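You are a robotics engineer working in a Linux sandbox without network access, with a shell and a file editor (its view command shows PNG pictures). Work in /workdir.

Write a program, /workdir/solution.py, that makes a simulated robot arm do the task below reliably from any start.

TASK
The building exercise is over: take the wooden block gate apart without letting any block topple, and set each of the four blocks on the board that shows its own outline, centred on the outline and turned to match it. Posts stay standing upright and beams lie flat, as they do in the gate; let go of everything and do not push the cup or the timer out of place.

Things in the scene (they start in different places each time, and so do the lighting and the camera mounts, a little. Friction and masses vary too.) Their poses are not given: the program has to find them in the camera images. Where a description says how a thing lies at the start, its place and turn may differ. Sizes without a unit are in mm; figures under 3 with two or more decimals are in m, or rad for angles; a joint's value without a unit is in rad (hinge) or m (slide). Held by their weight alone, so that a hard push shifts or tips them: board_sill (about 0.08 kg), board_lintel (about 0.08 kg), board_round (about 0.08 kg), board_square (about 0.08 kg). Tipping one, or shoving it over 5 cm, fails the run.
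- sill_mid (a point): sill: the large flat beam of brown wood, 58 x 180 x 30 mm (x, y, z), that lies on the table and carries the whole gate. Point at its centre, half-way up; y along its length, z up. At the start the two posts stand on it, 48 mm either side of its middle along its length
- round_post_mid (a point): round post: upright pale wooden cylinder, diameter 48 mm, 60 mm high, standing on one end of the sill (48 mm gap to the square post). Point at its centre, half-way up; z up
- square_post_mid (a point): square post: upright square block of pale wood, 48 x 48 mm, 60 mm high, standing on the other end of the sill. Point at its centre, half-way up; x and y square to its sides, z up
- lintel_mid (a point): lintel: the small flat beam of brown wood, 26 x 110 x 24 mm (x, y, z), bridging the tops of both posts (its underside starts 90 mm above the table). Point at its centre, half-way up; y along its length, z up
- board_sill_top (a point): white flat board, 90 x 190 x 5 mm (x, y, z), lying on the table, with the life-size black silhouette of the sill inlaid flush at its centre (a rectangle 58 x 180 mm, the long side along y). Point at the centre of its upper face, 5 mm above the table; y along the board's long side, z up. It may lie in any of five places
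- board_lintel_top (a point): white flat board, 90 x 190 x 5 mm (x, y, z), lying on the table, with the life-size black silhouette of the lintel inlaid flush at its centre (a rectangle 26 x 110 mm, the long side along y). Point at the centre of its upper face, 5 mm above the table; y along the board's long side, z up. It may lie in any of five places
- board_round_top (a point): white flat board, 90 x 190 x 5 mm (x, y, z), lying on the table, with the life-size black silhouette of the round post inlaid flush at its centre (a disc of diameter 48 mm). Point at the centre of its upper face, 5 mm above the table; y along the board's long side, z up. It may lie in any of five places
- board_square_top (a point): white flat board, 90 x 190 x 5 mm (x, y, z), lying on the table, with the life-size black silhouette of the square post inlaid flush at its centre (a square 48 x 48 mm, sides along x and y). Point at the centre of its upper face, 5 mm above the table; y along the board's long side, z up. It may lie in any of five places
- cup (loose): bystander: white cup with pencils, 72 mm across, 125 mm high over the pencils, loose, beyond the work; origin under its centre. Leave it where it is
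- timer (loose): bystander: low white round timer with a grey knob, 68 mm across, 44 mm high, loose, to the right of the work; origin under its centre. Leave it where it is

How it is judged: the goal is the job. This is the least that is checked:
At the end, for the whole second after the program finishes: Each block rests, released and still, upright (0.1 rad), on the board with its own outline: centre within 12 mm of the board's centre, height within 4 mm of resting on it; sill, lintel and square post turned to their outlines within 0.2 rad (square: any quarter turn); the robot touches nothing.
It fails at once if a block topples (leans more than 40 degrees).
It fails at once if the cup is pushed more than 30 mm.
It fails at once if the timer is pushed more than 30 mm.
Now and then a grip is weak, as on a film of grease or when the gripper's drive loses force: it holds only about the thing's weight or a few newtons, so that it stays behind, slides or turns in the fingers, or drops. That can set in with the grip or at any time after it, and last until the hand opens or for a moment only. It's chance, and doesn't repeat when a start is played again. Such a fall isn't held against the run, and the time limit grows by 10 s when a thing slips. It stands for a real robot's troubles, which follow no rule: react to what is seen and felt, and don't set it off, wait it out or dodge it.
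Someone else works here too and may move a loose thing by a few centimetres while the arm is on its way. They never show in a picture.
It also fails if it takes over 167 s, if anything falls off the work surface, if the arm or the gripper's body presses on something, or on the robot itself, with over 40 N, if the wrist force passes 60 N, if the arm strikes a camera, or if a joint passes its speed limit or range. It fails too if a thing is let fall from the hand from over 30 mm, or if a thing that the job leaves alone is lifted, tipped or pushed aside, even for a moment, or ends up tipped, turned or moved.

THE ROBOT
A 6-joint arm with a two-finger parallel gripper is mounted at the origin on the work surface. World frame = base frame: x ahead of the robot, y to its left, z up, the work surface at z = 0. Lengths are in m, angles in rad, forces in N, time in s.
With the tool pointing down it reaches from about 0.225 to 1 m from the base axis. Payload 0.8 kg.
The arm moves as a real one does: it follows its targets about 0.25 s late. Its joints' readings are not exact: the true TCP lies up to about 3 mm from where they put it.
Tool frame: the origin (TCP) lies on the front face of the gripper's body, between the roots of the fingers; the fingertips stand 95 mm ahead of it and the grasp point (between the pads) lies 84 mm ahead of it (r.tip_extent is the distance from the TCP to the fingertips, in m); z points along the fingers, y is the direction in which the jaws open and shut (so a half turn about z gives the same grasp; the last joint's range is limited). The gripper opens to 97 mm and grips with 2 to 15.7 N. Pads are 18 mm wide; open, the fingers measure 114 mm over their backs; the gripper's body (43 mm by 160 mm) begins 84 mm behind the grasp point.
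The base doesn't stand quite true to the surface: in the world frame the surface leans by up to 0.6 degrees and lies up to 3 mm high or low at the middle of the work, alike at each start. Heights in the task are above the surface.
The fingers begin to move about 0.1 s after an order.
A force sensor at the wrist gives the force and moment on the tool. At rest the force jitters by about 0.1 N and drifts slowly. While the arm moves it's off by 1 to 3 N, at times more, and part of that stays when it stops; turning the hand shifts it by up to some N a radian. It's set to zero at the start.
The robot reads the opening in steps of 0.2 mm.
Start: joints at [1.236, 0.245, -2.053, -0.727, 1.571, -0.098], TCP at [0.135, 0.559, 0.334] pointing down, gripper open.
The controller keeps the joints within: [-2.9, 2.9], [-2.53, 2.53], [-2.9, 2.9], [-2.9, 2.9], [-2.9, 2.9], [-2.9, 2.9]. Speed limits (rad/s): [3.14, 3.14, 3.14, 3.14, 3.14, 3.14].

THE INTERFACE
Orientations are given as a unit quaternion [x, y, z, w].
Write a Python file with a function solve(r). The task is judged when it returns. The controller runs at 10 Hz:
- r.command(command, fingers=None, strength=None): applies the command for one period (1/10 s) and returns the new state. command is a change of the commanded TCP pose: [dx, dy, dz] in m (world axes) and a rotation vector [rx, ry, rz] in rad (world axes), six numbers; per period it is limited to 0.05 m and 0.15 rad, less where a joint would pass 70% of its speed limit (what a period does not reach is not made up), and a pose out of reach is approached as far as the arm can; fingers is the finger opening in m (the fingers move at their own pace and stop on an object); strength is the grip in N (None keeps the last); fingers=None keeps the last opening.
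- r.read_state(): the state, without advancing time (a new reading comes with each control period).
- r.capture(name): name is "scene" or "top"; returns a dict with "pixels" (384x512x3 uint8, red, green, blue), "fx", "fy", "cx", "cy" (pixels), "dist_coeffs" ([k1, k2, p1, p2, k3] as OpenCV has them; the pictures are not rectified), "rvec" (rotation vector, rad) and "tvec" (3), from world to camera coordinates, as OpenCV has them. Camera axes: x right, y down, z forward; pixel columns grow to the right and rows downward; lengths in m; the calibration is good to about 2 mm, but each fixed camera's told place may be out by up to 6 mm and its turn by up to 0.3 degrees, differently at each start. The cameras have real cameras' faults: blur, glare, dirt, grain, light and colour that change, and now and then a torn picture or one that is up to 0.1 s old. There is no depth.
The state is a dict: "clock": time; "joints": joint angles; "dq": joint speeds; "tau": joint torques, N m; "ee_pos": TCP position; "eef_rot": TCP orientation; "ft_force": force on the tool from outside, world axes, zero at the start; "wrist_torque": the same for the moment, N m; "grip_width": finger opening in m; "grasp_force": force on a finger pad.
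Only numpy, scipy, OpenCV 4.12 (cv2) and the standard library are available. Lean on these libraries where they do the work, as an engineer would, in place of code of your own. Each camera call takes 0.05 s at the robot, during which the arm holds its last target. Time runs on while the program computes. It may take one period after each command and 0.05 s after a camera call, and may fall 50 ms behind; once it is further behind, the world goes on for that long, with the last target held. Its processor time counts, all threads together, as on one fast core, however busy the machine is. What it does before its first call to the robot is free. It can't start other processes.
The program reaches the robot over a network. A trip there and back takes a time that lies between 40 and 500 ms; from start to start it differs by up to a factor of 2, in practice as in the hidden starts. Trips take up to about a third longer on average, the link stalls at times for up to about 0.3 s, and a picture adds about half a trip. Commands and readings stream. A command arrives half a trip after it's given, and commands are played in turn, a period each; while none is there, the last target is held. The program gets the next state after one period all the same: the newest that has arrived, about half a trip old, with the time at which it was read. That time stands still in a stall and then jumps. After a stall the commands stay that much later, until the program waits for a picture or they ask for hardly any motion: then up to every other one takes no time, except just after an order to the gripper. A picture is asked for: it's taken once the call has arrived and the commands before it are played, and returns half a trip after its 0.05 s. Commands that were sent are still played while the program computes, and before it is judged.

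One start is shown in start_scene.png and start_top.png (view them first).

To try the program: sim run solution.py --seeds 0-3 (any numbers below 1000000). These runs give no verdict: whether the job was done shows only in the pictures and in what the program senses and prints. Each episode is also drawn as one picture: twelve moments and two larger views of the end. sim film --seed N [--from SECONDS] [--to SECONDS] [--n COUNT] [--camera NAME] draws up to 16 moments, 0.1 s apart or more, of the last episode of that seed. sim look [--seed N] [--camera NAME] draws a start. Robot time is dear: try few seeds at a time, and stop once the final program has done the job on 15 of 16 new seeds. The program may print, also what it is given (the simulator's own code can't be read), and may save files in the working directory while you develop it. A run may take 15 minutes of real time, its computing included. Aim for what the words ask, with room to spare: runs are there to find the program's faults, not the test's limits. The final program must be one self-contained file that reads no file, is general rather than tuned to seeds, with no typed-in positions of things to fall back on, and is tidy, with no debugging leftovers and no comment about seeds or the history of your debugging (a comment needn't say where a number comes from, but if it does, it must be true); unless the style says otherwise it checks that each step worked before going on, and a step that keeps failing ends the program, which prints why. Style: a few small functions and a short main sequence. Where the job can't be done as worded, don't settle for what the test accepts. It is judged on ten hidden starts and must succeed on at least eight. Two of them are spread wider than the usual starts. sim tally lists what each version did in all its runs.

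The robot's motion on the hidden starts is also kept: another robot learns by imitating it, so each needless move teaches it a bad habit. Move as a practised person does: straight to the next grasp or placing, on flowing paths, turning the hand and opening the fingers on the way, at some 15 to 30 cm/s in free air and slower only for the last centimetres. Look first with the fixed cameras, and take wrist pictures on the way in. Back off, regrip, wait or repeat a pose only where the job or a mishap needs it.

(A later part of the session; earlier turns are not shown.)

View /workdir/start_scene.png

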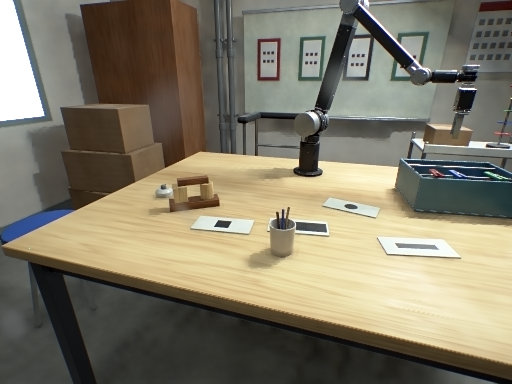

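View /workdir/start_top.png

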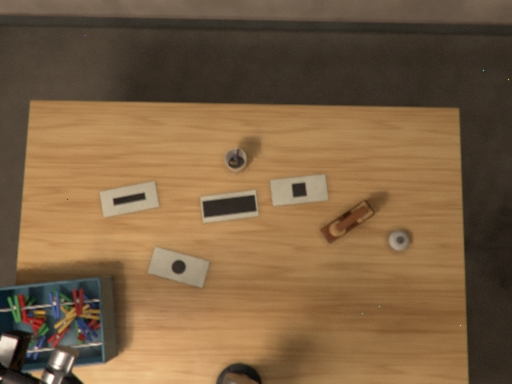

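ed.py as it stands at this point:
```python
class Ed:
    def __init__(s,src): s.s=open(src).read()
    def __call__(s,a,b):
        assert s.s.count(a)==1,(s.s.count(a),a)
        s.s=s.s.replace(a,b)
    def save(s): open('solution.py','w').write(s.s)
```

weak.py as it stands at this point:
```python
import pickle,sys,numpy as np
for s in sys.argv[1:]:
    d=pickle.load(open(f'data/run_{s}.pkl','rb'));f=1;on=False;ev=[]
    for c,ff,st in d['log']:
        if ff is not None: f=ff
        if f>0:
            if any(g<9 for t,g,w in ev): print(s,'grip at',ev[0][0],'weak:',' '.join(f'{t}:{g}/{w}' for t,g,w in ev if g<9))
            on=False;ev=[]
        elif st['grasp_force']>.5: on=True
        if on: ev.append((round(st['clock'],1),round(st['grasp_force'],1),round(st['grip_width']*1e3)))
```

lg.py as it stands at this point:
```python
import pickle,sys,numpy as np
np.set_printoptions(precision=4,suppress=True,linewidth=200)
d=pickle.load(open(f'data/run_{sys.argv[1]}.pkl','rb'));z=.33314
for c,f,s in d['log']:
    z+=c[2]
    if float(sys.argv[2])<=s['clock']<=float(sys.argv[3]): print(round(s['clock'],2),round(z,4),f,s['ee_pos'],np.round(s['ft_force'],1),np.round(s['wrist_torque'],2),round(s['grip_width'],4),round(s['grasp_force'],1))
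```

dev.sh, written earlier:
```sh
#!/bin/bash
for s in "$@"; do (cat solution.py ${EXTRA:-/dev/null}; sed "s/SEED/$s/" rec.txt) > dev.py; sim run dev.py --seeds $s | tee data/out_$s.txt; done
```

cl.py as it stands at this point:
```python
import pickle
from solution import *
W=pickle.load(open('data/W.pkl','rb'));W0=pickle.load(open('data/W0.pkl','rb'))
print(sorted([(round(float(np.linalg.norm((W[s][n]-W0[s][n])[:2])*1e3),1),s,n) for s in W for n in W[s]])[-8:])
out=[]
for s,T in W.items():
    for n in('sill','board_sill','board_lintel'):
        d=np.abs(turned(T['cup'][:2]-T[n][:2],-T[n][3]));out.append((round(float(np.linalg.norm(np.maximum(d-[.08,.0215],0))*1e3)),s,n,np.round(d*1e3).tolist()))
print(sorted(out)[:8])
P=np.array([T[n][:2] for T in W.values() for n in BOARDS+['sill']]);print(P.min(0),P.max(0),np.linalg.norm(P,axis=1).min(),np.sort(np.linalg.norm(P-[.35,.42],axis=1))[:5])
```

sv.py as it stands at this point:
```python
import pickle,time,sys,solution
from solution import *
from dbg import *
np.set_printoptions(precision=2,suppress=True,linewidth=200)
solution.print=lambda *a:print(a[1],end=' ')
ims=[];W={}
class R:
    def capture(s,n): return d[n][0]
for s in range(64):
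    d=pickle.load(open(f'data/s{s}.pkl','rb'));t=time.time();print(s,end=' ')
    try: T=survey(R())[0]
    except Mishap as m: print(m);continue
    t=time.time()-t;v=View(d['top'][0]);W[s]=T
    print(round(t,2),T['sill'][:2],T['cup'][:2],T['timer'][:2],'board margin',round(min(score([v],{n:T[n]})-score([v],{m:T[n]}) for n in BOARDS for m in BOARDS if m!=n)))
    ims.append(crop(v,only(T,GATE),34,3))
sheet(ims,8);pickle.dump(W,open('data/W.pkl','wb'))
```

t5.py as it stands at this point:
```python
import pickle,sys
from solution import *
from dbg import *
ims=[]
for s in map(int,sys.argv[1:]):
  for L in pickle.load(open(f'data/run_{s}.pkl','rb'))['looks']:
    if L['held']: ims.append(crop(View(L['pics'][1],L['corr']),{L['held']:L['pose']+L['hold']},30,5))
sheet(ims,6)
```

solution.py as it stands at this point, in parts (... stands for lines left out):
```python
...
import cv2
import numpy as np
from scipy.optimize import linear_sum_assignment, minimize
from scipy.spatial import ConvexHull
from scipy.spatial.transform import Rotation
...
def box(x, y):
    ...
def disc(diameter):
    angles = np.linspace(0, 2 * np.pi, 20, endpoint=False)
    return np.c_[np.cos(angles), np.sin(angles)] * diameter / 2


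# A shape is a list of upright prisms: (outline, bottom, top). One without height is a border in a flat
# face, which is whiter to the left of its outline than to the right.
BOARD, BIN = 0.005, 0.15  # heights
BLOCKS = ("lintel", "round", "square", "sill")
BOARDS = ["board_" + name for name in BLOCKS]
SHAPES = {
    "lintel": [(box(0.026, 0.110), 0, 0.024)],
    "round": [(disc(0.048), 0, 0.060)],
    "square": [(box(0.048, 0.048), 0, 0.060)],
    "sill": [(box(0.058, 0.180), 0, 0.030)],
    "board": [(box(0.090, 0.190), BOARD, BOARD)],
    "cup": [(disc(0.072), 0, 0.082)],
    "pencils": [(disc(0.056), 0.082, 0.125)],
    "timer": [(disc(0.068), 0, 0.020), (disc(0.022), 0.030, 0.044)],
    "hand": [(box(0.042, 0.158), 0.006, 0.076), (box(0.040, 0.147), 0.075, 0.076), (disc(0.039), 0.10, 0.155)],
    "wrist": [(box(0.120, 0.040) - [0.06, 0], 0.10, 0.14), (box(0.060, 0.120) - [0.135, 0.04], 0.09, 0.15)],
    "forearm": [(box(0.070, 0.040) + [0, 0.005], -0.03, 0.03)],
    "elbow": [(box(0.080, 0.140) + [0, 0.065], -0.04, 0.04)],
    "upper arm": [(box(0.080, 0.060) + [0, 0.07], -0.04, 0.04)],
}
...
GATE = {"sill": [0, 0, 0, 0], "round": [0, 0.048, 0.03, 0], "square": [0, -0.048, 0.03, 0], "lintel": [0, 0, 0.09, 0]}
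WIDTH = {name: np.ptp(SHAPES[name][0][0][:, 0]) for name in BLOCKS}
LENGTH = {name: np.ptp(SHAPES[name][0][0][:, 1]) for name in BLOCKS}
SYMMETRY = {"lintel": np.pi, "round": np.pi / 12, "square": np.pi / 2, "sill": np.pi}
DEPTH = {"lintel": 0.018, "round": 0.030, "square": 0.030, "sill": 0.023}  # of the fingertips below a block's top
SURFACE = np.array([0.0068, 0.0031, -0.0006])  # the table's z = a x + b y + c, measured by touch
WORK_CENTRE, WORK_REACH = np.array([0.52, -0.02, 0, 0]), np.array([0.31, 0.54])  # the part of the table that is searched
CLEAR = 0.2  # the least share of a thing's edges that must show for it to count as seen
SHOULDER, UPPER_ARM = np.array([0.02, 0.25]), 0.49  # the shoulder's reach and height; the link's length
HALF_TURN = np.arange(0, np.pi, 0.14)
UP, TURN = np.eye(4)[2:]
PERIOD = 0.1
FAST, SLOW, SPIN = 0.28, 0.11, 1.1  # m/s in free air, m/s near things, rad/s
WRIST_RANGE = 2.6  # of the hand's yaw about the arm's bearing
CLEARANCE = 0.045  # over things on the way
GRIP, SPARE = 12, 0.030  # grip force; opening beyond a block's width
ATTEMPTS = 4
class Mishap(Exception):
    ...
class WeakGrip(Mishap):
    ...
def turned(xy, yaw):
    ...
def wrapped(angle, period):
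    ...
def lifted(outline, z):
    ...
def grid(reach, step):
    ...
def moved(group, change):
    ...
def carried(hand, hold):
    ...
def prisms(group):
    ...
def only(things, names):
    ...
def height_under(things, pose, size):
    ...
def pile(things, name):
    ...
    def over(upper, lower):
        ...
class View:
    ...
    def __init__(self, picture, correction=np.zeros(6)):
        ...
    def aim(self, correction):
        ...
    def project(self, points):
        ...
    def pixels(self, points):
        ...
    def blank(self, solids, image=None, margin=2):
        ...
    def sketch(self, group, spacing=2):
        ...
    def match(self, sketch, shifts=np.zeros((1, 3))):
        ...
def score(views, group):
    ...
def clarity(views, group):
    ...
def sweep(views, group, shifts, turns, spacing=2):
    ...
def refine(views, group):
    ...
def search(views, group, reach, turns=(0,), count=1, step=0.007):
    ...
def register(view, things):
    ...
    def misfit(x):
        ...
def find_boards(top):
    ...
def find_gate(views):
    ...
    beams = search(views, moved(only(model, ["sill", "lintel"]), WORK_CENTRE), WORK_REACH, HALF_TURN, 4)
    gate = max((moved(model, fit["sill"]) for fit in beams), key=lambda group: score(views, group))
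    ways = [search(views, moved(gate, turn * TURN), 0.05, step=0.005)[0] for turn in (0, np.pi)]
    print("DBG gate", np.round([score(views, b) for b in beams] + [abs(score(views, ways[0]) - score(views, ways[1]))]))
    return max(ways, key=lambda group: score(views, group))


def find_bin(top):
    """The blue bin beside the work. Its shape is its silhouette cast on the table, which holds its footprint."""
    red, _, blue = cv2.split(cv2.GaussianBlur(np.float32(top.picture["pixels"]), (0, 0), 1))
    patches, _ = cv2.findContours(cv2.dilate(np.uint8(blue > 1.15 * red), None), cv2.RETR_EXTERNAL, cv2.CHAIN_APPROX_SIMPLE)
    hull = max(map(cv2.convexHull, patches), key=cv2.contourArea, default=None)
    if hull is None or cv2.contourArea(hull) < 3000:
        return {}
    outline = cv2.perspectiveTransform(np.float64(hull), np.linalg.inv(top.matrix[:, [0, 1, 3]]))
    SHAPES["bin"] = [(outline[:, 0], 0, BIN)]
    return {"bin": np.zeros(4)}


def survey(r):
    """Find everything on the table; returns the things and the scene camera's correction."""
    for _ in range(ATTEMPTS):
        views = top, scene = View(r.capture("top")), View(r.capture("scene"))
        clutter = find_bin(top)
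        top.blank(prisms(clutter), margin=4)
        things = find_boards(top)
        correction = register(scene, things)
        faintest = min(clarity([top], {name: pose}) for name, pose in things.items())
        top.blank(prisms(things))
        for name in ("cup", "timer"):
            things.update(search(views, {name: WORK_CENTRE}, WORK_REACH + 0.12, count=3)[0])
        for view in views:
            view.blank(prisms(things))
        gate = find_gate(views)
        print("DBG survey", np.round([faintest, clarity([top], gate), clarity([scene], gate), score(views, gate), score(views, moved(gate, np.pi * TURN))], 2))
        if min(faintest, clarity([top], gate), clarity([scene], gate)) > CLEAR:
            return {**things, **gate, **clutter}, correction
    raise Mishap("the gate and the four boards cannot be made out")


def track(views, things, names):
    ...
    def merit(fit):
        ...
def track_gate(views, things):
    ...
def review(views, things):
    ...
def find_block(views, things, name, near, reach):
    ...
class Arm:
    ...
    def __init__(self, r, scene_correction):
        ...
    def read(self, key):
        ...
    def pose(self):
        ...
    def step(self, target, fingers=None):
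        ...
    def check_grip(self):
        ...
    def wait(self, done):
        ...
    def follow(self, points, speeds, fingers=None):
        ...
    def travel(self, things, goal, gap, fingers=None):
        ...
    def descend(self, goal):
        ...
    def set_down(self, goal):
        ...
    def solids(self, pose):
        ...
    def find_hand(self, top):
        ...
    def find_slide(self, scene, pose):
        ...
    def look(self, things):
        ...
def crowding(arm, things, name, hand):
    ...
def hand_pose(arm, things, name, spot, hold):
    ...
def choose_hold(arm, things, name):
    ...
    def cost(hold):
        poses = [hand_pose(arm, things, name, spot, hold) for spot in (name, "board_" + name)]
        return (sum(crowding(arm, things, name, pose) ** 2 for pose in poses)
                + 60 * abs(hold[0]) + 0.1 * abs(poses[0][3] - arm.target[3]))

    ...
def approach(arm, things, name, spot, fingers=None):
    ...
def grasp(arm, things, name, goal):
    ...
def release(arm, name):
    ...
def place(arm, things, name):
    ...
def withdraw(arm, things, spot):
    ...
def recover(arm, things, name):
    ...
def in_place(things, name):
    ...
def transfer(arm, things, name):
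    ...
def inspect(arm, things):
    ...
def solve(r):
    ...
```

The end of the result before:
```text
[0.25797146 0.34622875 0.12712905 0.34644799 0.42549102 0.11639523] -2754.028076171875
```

```bash
cd /workdir; cp solution.py v9.py; cat > edit9.py <<'E'
from ed import Ed
rep=Ed('v9.py');s=rep.s
rep(s[s.index('def find_bin('):s.index('def survey(')],'')
rep('''BOARD, BIN = 0.005, 0.15  # heights\n''','''BOARD = 0.005  # thickness\n''')
rep('''    "hand": [''','''    "bin": [(box(0.258, 0.346), 0, 0.128)],\n    "hand": [''')
rep('''        clutter = find_bin(top)\n        top.blank(prisms(clutter), margin=4)\n''','')
rep('return {**things, **gate, **clutter}, correction','return {**things, **gate, **pegs}, correction')
rep('''        top.blank(prisms(things))
        for name in ("cup"''','''        pegs = search(views, {"bin": np.r_[r.read_state()["ee_pos"][:2], 0, 0]}, 0.15, HALF_TURN)[0]  # under the hand
        top.blank(prisms({**things, **pegs}))
        for name in ("cup"''')
rep.save()
E
python3 edit9.py; sed -i "s/ims.append(crop(v,only(T,GATE),34,3))/ims.append(crop(v if s%2 else View(d['scene'][0]),only(T,['bin']),75,1))/" sv.py; OMP_NUM_THREADS=1 python3 sv.py | tail -2; python3 cl.py; python3 -c "
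import pickle,numpy as np
from solution import *
W=pickle.load(open('data/W.pkl','rb'));B=np.array([T['bin'] for T in W.values()]);print(len(B),B.min(0),B.max(0))
class A:
    target=np.array([0,0,0,1.3])
    class r: tip_extent=.0954
import time
for s,T in W.items():
    for n in BLOCKS:
        U={m:p for m,p in T.items() if m not in BLOCKS[:BLOCKS.index(n)]};t=time.time()
        h=choose_hold(A,U,n);t1=time.time();c=[crowding(A,U,n,hand_pose(A,U,n,sp,h)) for sp in (n,'board_'+n)]
        if h[0] or any(c) or s==0: print(s,n,h[0],c,round(t1-t,3),round(time.time()-t1,3))
"
```

View /workdir/z.png

```text
0 [(1.7, 12, 'cup'), (1.9, 31, 'cup'), (2.2, 6, 'timer'), (3.9, 40, 'cup'), (5.3, 36, 'cup'), (5.4, 50, 'cup'), (8.5, 59, 'cup'), (9.1, 63, 'cup')]
[(14, 17, 'sill', [94.0, 15.0]), (54, 25, 'board_sill', [118.0, 60.0]), (57, 61, 'board_sill', [111.0, 70.0]), (95, 12, 'board_sill', [113.0, 111.0]), (101, 5, 'sill', [141.0, 102.0]), (103, 10, 'board_lintel', [118.0, 118.0]), (108, 60, 'sill', [156.0, 99.0]), (109, 27, 'board_lintel', [137.0, 114.0])]
[ 0.2925 -0.3822] [0.7097 0.4035] 0.42066844426460137 [0.07600658 0.08142788 0.09965711 0.11174301 0.11771737]
Traceback (most recent call last):
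  File "/workdir/sv.py", line 11, in <module>
    try: T=survey(R())[0]
           ~~~~~~^^^^^
  File "/workdir/solution.py", line 296, in survey
    pegs = search(views, {"bin": np.r_[r.read_state()["ee_pos"][:2], 0, 0]}, 0.15, HALF_TURN)[0]  # under the hand
                                       ^^^^^^^^^^^^
AttributeError: 'R' object has no attribute 'read_state'
Traceback (most recent call last):
  File "<string>", line 4, in <module>
    W=pickle.load(open('data/W.pkl','rb'));B=np.array([T['bin'] for T in W.values()]);print(len(B),B.min(0),B.max(0))
                                                       ~^^^^^^^
KeyError: 'bin'
```

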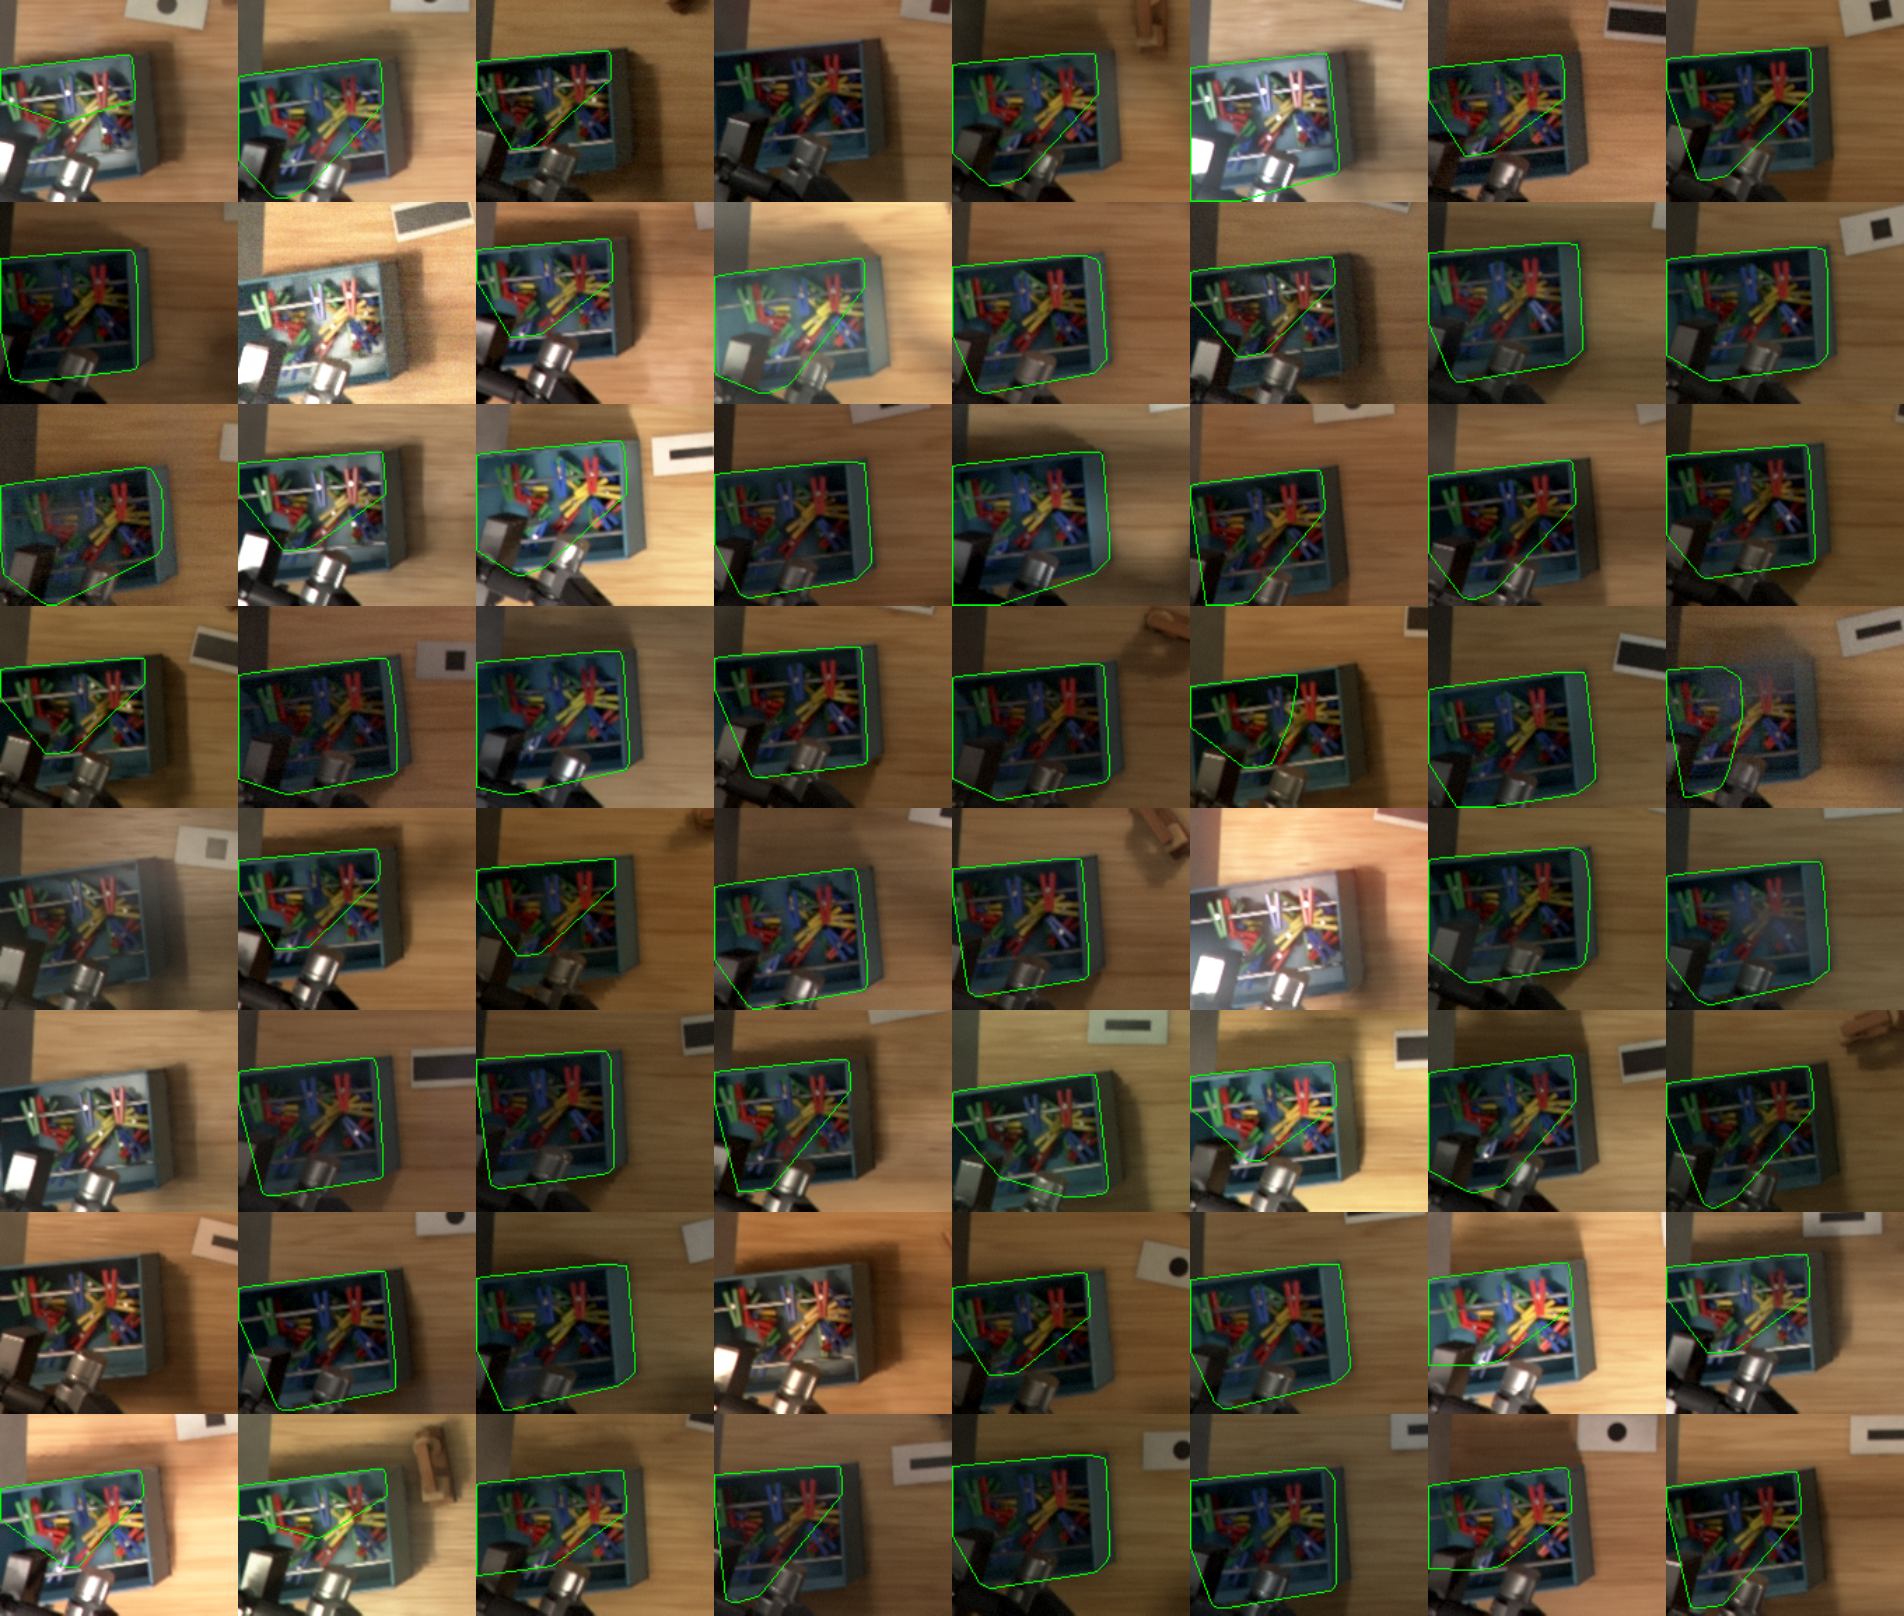

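```bash
cd /workdir; sed -i "s/^class R:/class R:\n    def read_state(s): return {'ee_pos':np.array([.135,.559,.333])}/" sv.py; OMP_NUM_THREADS=1 python3 sv.py | tail -2; python3 cl.py | head -1; cat > pl.py <<'E'
import pickle,numpy as np
from solution import *
W=pickle.load(open('data/W.pkl','rb'));B=np.array([T['bin'] for T in W.values()]);print(len(B),B.min(0),B.max(0))
class A:
    target=np.array([0,0,0,1.3])
    class r: tip_extent=.0954
import time
for s,T in W.items():
    for n in BLOCKS:
        U={m:p for m,p in T.items() if m not in BLOCKS[:BLOCKS.index(n)]};t=time.time()
        h=choose_hold(A,U,n);t1=time.time();c=[int(crowding(A,U,n,hand_pose(A,U,n,sp,h))) for sp in (n,'board_'+n)]
        if h[0] or any(c) or s==0: print(s,n,h[0],c,round(t1-t,3),round(time.time()-t1,3))
E
python3 pl.py
```

```text
62 [256. 231. 227. 219.  63.] [  1.32   0.6    0.75 365.53 299.2 ] 1.06 [ 0.43 -0.36] [0.73 0.04] [ 0.46 -0.48] board margin 19
63 [290. 222. 157. 136.  50.] [  1.3    0.74   0.65 396.83 347.81] 1.08 [ 0.33 -0.36] [ 0.71 -0.09] [ 0.49 -0.5 ] board margin 17
64 [0.1881 0.5707 0.     0.106 ] [0.2114 0.5952 0.     0.126 ]
0 lintel 0.0 [0, 0] 0.026 0.005
0 round 0.0 [0, 0] 0.0 0.038
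0 square 0.0 [0, 0] 0.0 0.007
0 sill 0.0 [0, 0] 0.029 0.004
17 sill 0.048 [1, 0] 0.027 0.004
25 sill -0.016 [0, 0] 0.033 0.005
55 lintel -0.016 [0, 0] 0.028 0.006
57 sill 0.016 [2, 0] 0.028 0.004
Traceback (most recent call last):
  File "/workdir/cl.py", line 4, in <module>
    print(sorted([(round(float(np.linalg.norm((W[s][n]-W0[s][n])[:2])*1e3),1),s,n) for s in W for n in W[s]])[-8:])
                                                       ~~~~~^^^
KeyError: 'bin'
```

```bash
cd /workdir; sed -i 's/for n in W\[s\]\])/for n in W0[s]])/' cl.py; python3 cl.py | head -1; sed -i 's/pose) \*\* 2 for pose in poses/pose) ** 3 for pose in poses/; s/+ 60 \* abs(hold/+ 80 * abs(hold/' solution.py; ./dev.sh 17 57 | grep -v 'look\|grip '; EXTRA=inj1.txt ./dev.sh 10
```

```text
[(1.7, 12, 'cup'), (1.9, 31, 'cup'), (2.2, 6, 'timer'), (3.9, 40, 'cup'), (5.3, 36, 'cup'), (5.4, 50, 'cup'), (8.5, 59, 'cup'), (9.1, 63, 'cup')]
seed 17: ran (111.35 s, 3.85 s of it while the program computed)
  peaks (forces smoothed over 0.04 s; joint_speed as a share of its limit): {'wrist_N': 8.48, 'joint_speed': 0.24}
  printed:
    DBG gate [388. 200. 169. 164.  32.]
    DBG survey [  1.29   0.77   0.9  518.08 481.41]
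    DBG clarity lintel 0.85 0.0
    DBG slide 0 51 51
    DBG clarity board_lintel 1.42 0.0
    DBG touch 12.3 [0.2 0.2 1.1 0. ] 1.4
    DBG swap -59
    DBG clarity round 0.31 0.0
    DBG slide 1 52 52
    DBG clarity board_round 1.47 0.0
    DBG touch 22.3 [ 0.2  0.3  1.4 -0. ] 3.0
    DBG clarity square 0.65 0.0
    DBG slide 0 80 80
    DBG clarity board_square 1.51 0.0
    DBG touch 32.0 [0.4 0.4 1.5 0.1] 1.3
    DBG clarity sill 1.19 0.048
    DBG slide 6 54 46
    DBG clarity board_sill 0.95 0.048
    sill: it did not come to rest on the board
    DBG find [ 0.516 -0.31   0.005  3.192] [(112, 0.37, [0.599, -0.393, 0.0, 3.156]), (96, 0.61, [0.521, -0.315, 0.005, 3.192]), (102, 0.34, [0.598, -0.346, 0.0, 3.156]), (99, 0.33, [0.599, -0.308, 0.0, 6.282]), (102, 0.34, [0.598, -0.345, 0.0, 3.156]), (58, 0.35, [0.463, -0.316, 0.005, 3.202])]
    DBG track ['sill'] [(39, [0.0, 0.0, 0.0, 0.0]), (52, [-6.0, 14.0, 0.0, -60.0]), (131, [-31.0, 74.0, 0.0, -26.0])] 2
    DBG clarity sill 0.53 0.0
    DBG track ['sill'] [(83, [0.0, 0.0, 0.0, 0.0]), (115, [-3.0, 14.0, 0.0, -26.0]), (225, [-62.0, 6.0, 0.0, -14.0])] 2
    DBG clarity sill 1.05 0.0
    DBG clarity sill 1.02 0.0
    DBG slide 22 109 87
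    DBG track ['board_sill'] [(108, [0.0, 0.0, 0.0, 0.0]), (125, [1.0, 4.0, 0.0, 10.0]), (125, [1.0, 4.0, 0.0, 10.0])] 1
    DBG clarity board_sill 0.85 0.0
    sill: it did not come to rest on the board
    DBG find [ 0.516 -0.304  0.005  3.202] [(110, 0.38, [0.599, -0.403, 0.0, 6.296]), (93, 0.31, [0.601, -0.354, 0.0, 3.202]), (82, 0.53, [0.522, -0.292, 0.005, 3.202]), (95, 0.33, [0.599, -0.304, 0.0, 3.132]), (110, 0.38, [0.599, -0.403, 0.0, 6.296]), (87, 0.3, [0.599, -0.27, 0.0, 6.272])]
    DBG track ['sill'] [(43, [0.0, 0.0, 0.0, 0.0]), (57, [-7.0, 14.0, 0.0, -84.0]), (118, [-31.0, 74.0, 0.0, -46.0])] 2
    DBG clarity sill 0.47 0.0
    DBG track ['sill'] [(86, [0.0, 0.0, 0.0, 0.0]), (99, [-5.0, 2.0, 0.0, -70.0]), (221, [-61.0, 24.0, 0.0, 26.0])] 2
    DBG clarity sill 1.03 0.0
    DBG clarity sill 1.01 0.0
    DBG slide 22 115 98
    DBG clarity board_sill 0.88 0.0
    sill: it did not come to rest on the board
    DBG find [ 0.516 -0.304  0.005  3.202] [(105, 0.36, [0.599, -0.402, 0.0, 6.296]), (96, 0.32, [0.599, -0.302, 0.0, 6.292]), (92, 0.32, [0.598, -0.35, 0.0, 3.142]), (95, 0.32, [0.599, -0.289, 0.0, 6.284]), (90, 0.29, [0.6, -0.334, 0.0, 3.192]), (85, 0.56, [0.508, -0.311, 0.005, 3.216])]
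    DBG track ['sill'] [(39, [0.0, 0.0, 0.0, 0.0]), (58, [-8.0, 14.0, 0.0, -84.0]), (124, [-32.0, 74.0, 0.0, -14.0])] 2
    DBG clarity sill 0.49 0.0
    DBG track ['sill'] [(86, [0.0, 0.0, 0.0, 0.0]), (98, [-6.0, 1.0, 0.0, -94.0]), (220, [-62.0, 23.0, 0.0, 14.0])] 2
    DBG clarity sill 1.04 0.0
    DBG clarity sill 1.0 0.0
    DBG slide 22 123 104
    DBG clarity board_sill 0.88 0.0
    sill: it did not come to rest on the board
    DBG find [ 0.516 -0.304  0.005  3.202] [(106, 0.37, [0.599, -0.402, 0.0, 6.296]), (97, 0.32, [0.6, -0.304, 0.0, 3.152]), (92, 0.3, [0.601, -0.359, 0.0, 3.192]), (97, 0.33, [0.599, -0.304, 0.0, 3.142]), (87, 0.29, [0.599, -0.269, 0.0, 6.282]), (88, 0.58, [0.508, -0.311, 0.005, 3.212])]
    Stopped: sill is not on its outline after 4 tries
seed 17 drawn, picture: /workdir/pics/film_82_17.png
1 run
seed 57: ran (53.84 s, 2.17 s of it while the program computed)
  peaks (forces smoothed over 0.04 s; joint_speed as a share of its limit): {'wrist_N': 21.58, 'joint_speed': 0.47}
  printed:
    DBG gate [323. 216. 159. 138.  74.]
    DBG survey [  1.39   0.84   0.75 486.85 413.16]
    DBG clarity lintel 0.54 0.0
    DBG slide -1 107 107
    DBG clarity board_lintel 1.49 0.0
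    DBG touch 10.9 [ 0.3  0.4  1.1 -0. ] 1.4
    DBG swap -47
    DBG clarity round 0.8 0.0
    DBG slide 6 29 24
    DBG clarity board_round 1.63 0.0
    DBG touch 23.8 [ 3.4 -1.7  8.3  0.1] 12.4
    DBG clarity square 0.63 0.0
    DBG slide -2 70 70
    DBG clarity board_square 1.63 0.0
    DBG touch 37.8 [0.4 0.3 1.1 0. ] 0.5
    DBG clarity sill 1.04 0.016
    DBG slide 3 129 128
    DBG clarity board_sill 1.03 0.016
    DBG touch 49.1 [ 0.3  0.1  1.3 -0. ] -1.0
    DBG final [('lintel', 1.18, [2.0, -1.0]), ('round', 0.99, [0.0, 0.0]), ('square', 0.79, [0.0, 0.0]), ('sill', 1.28, [0.0, 3.0])]
    All four blocks are seen on their outlines.
seed 57 drawn, picture: /workdir/pics/film_83_57.png
1 run
seed 10: ran (43.88 s, 2.81 s of it while the program computed)
  peaks (forces smoothed over 0.04 s; joint_speed as a share of its limit): {'wrist_N': 6.7, 'joint_speed': 0.25}
  printed:
    DBG gate [249. 216. 206. 146.  42.]
    DBG survey [  1.27   0.72   0.73 384.04 328.44]
    DBG look 6.0 [ 0.48  -0.129  0.224  0.449] 266 [0.  2.8]
    DBG clarity lintel 0.6 0.0
    DBG grip 7.5 0.0258 12.0
    INJECT drop lintel 9.1
    DBG look 10.4 [0.639 0.06  0.121 1.485] 166 [-1.4  2.8]
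    DBG slide 3 46 42
    DBG clarity board_lintel 1.39 0.0
    lintel: it slipped out of the fingers
    DBG look 13.6 [ 0.621 -0.158  0.145  1.142] 169 [-2.1  2.1]
    DBG find [0.638 0.061 0.005 3.056] [(103, 0.69, [0.585, 0.046, 0.005, 3.092]), (78, 0.36, [0.738, 0.036, 0.0, 3.15]), (69, 0.38, [0.522, 0.036, 0.0, 6.3]), (75, 0.34, [0.739, 0.047, 0.0, 3.138]), (36, 0.25, [0.69, 0.057, 0.0, 3.066]), (90, 0.55, [0.59, 0.047, 0.005, 3.056]), (122, 0.68, [0.586, 0.046, 0.0, 3.09]), (42, 0.33, [0.658, 0.044, 0.005, 3.08]), (82, 0.48, [0.584, 0.024, 0.0, 3.052])]
    DBG look 16.2 [0.586 0.046 0.134 1.519] 152 [0.  2.8]
    DBG track ['lintel'] [(64, [0.0, 0.0, 0.0, 0.0]), (106, [-11.0, -2.0, 0.0, 26.0]), (107, [-11.0, -2.0, 0.0, 36.0])] 2
    DBG clarity lintel 0.85 0.0
    DBG look 17.8 [0.575 0.044 0.134 1.555] 165 [0.7 4.2]
    DBG clarity lintel 0.89 0.0
    DBG grip 19.2 0.0266 11.6
    DBG look 21.2 [0.639 0.06  0.121 1.485] 178 [-1.4  2.1]
    DBG slide -1 100 100
    DBG clarity board_lintel 1.5 0.0
    DBG touch 22.7 [0.5 0.3 0.9 0. ] 2.7
    DBG swap -61
    DBG look 26.0 [ 0.437 -0.15   0.212  1.235] 226 [0.7 3.5]
    DBG track ['round'] [(11, [0.0, 0.0, 0.0, 0.0]), (15, [1.0, -2.0, 0.0, 14.0]), (51, [74.0, 39.0, 0.0, 186.0])] 2
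    DBG clarity round 0.43 0.0
    DBG look 27.8 [ 0.511 -0.111  0.212  1.159] 199 [0.  2.1]
    DBG track ['round'] [(42, [0.0, 0.0, 0.0, 0.0]), (63, [12.0, 6.0, 0.0, 34.0]), (62, [12.0, 7.0, 0.0, -46.0])] 1
    DBG clarity round 0.9 0.0
    DBG look 29.4 [ 0.522 -0.106  0.212  1.193] 255 [0.7 2.1]
    DBG track ['sill', 'round', 'square'] [(159, [0.0, 0.0, 0.0, 0.0]), (175, [1.0, 2.0, 0.0, -24.0]), (175, [1.0, 2.0, 0.0, -24.0])] 1
    DBG clarity round 0.86 0.0
    round: the hand has no room
    DBG look 32.6 [0.521 0.114 0.145 1.608] 197 [-0.7  3.5]
    DBG find [ 0.524 -0.104  0.09   2.216] [(77, 1.07, [0.437, -0.15, 0.03, 2.366]), (18, 0.17, [0.48, -0.196, 0.0, 2.38]), (16, 0.16, [0.424, -0.077, 0.0, 2.388]), (77, 1.07, [0.437, -0.15, 0.03, 2.366]), (31, 0.61, [0.482, -0.135, 0.03, 2.484]), (13, 0.11, [0.428, -0.023, 0.0, 2.322])]
    DBG look 35.0 [ 0.437 -0.15   0.212  1.842] 242 [0.  2.1]
    DBG clarity round 0.23 0.0
    DBG grip 36.8 0.0477 12.0
    INJECT drop round 37.9
    round: it slipped out of the fingers
    DBG look 41.7 [ 6.250e-01 -1.000e-03  1.690e-01  2.141e+00] 206 [-0.7  1.4]
    DBG find [ 0.586 -0.217  0.005  3.369] [(26, 0.21, [0.568, -0.326, 0.0, 3.507]), (22, 0.18, [0.528, -0.187, 0.0, 3.425]), (22, 0.19, [0.48, -0.212, 0.0, 3.403]), (22, 0.18, [0.527, -0.187, 0.0, 3.451]), (26, 0.21, [0.568, -0.326, 0.0, 3.343]), (12, 0.13, [0.657, -0.177, 0.005, 3.449])]
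    DBG look 42.3 [ 6.240e-01 -2.000e-03  1.690e-01  2.141e+00] 201 [-0.7  1.4]
    DBG find [ 0.586 -0.217  0.005  3.369] [(36, 0.35, [0.557, -0.397, 0.0, 3.529]), (22, 0.19, [0.48, -0.214, 0.0, 3.569]), (20, 0.17, [0.527, -0.187, 0.0, 3.425]), (13, 0.14, [0.635, -0.367, 0.0, 3.519]), (29, 0.28, [0.57, -0.387, 0.0, 3.301]), (20, 0.17, [0.527, -0.187, 0.0, 3.437])]
    Stopped: round is not seen upright near where it was lost
seed 10 drawn, picture: /workdir/pics/film_84_10.png
1 run
```

```bash
cd /workdir; python3 weak.py 17 57; sim film --seed 10 --from 37.9 --to 39.4 --n 12; sed -i "s/L\['pose'\]+L\['hold'\]},30,5/carried(L['pose'],L['hold'])},40,4/" t5.py; python3 t5.py 17 57 10; python3 lg.py 17 40 49 | awk 'NR%3==0'
```

View /workdir/z.png

View /workdir/pics/film_84_10.png

```text
17 grip at 78.2 weak: 78.2:1.5/79 78.2:0.3/71
57 grip at 15.8 weak: 18.7:5.9/48
57 grip at 30.8 weak: 31.0:4.4/48
picture: /workdir/pics/part_0_10.png
40.86 0.1323 None [ 0.5229 -0.3661  0.1449] [ 0.   0.6 -0.1] [ 0.22 -0.09  0.01] 0.0581 12.0
41.19 0.1108 None [ 0.5233 -0.3668  0.1412] [0.4 0.1 0.2] [ 0.06 -0.03  0.02] 0.0581 12.0
41.51 0.1092 None [ 0.5231 -0.3666  0.1201] [-0.1 -0.1  0.3] [ 0.07 -0.08 -0.  ] 0.0581 12.0
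41.79 0.1092 None [ 0.5242 -0.3673  0.1125] [-1.   1.4  6.3] [0.32 0.04 0.08] 0.0578 12.0
42.11 0.1092 None [ 0.5246 -0.3676  0.1124] [-1.7  2.2  7.8] [0.39 0.09 0.12] 0.0578 12.0
42.37 0.1092 None [ 0.5246 -0.3677  0.1124] [-1.9  2.2  8.2] [0.39 0.11 0.09] 0.0578 12.0
42.67 0.1092 None [ 0.5246 -0.3677  0.1124] [-1.9  2.3  8.2] [0.39 0.11 0.09] 0.0578 12.0
43.01 0.1092 None [ 0.5246 -0.3677  0.1125] [-1.9  2.2  8.2] [0.39 0.11 0.09] 0.0578 12.0
43.3 0.1092 None [ 0.5246 -0.3677  0.1124] [-1.8  2.1  8.2] [0.39 0.11 0.09] 0.0578 12.0
43.6 0.1092 None [ 0.5246 -0.3677  0.1124] [-1.9  2.1  8.2] [0.38 0.1  0.1 ] 0.0578 12.0
43.91 0.1092 None [ 0.5246 -0.3676  0.1124] [-1.9  2.2  8.4] [0.39 0.11 0.1 ] 0.0578 12.0
44.21 0.1092 None [ 0.5246 -0.3677  0.1125] [-1.9  2.1  8.1] [0.38 0.11 0.09] 0.0578 12.0
44.48 0.1092 None [ 0.5246 -0.3677  0.1124] [-1.8  2.1  8.2] [0.39 0.11 0.08] 0.0578 12.0
44.81 0.1092 None [ 0.5246 -0.3676  0.1124] [-1.8  2.1  8. ] [0.4  0.11 0.1 ] 0.0578 12.0
45.11 0.1092 None [ 0.5246 -0.3677  0.1124] [-1.8  2.1  8.3] [0.39 0.11 0.09] 0.0578 12.0
45.4 0.1092 None [ 0.5246 -0.3677  0.1124] [-1.9  2.   8.2] [0.39 0.11 0.09] 0.0578 12.0
45.7 0.1092 None [ 0.5246 -0.3677  0.1124] [-1.8  2.2  8.2] [0.39 0.11 0.08] 0.0578 12.0
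46.02 0.1092 None [ 0.5246 -0.3677  0.1124] [-1.8  2.   8.1] [0.39 0.12 0.09] 0.0578 12.0
46.31 0.1092 None [ 0.5246 -0.3677  0.1124] [-1.8  2.2  8.3] [0.39 0.11 0.09] 0.0578 12.0
46.61 0.1092 None [ 0.5246 -0.3677  0.1125] [-1.8  2.1  8.2] [0.39 0.11 0.1 ] 0.0578 12.0
46.89 0.1092 None [ 0.5246 -0.3677  0.1124] [-1.9  2.2  8.3] [0.39 0.11 0.08] 0.0578 12.0
47.12 0.1092 None [ 0.5246 -0.3677  0.1125] [-1.8  2.   8.2] [0.39 0.11 0.09] 0.0578 12.0
47.51 0.1092 0.088 [ 0.5246 -0.3677  0.1124] [-1.8  2.   8.1] [0.39 0.12 0.09] 0.0578 12.0
47.82 0.1092 None [ 0.5244 -0.3676  0.112 ] [0.2 0.7 0.4] [0.01 0.01 0.03] 0.0603 0.0
48.09 0.1211 None [ 0.5242 -0.3674  0.1106] [0.4 0.5 0.9] [-0.02 -0.02  0.01] 0.0873 0.0
48.39 0.1532 None [ 0.5238 -0.367   0.1098] [0.  0.6 0.5] [-0.03 -0.02  0.03] 0.0881 0.0
48.67 0.1758 None [ 0.5241 -0.3673  0.1277] [ 0.  -0.4  0.6] [-0.   -0.01 -0.01] 0.0881 0.0
48.99 0.1777 None [ 0.5241 -0.364   0.1618] [-0.1 -0.2  0.5] [-0.04  0.01  0.  ] 0.0881 0.0
```

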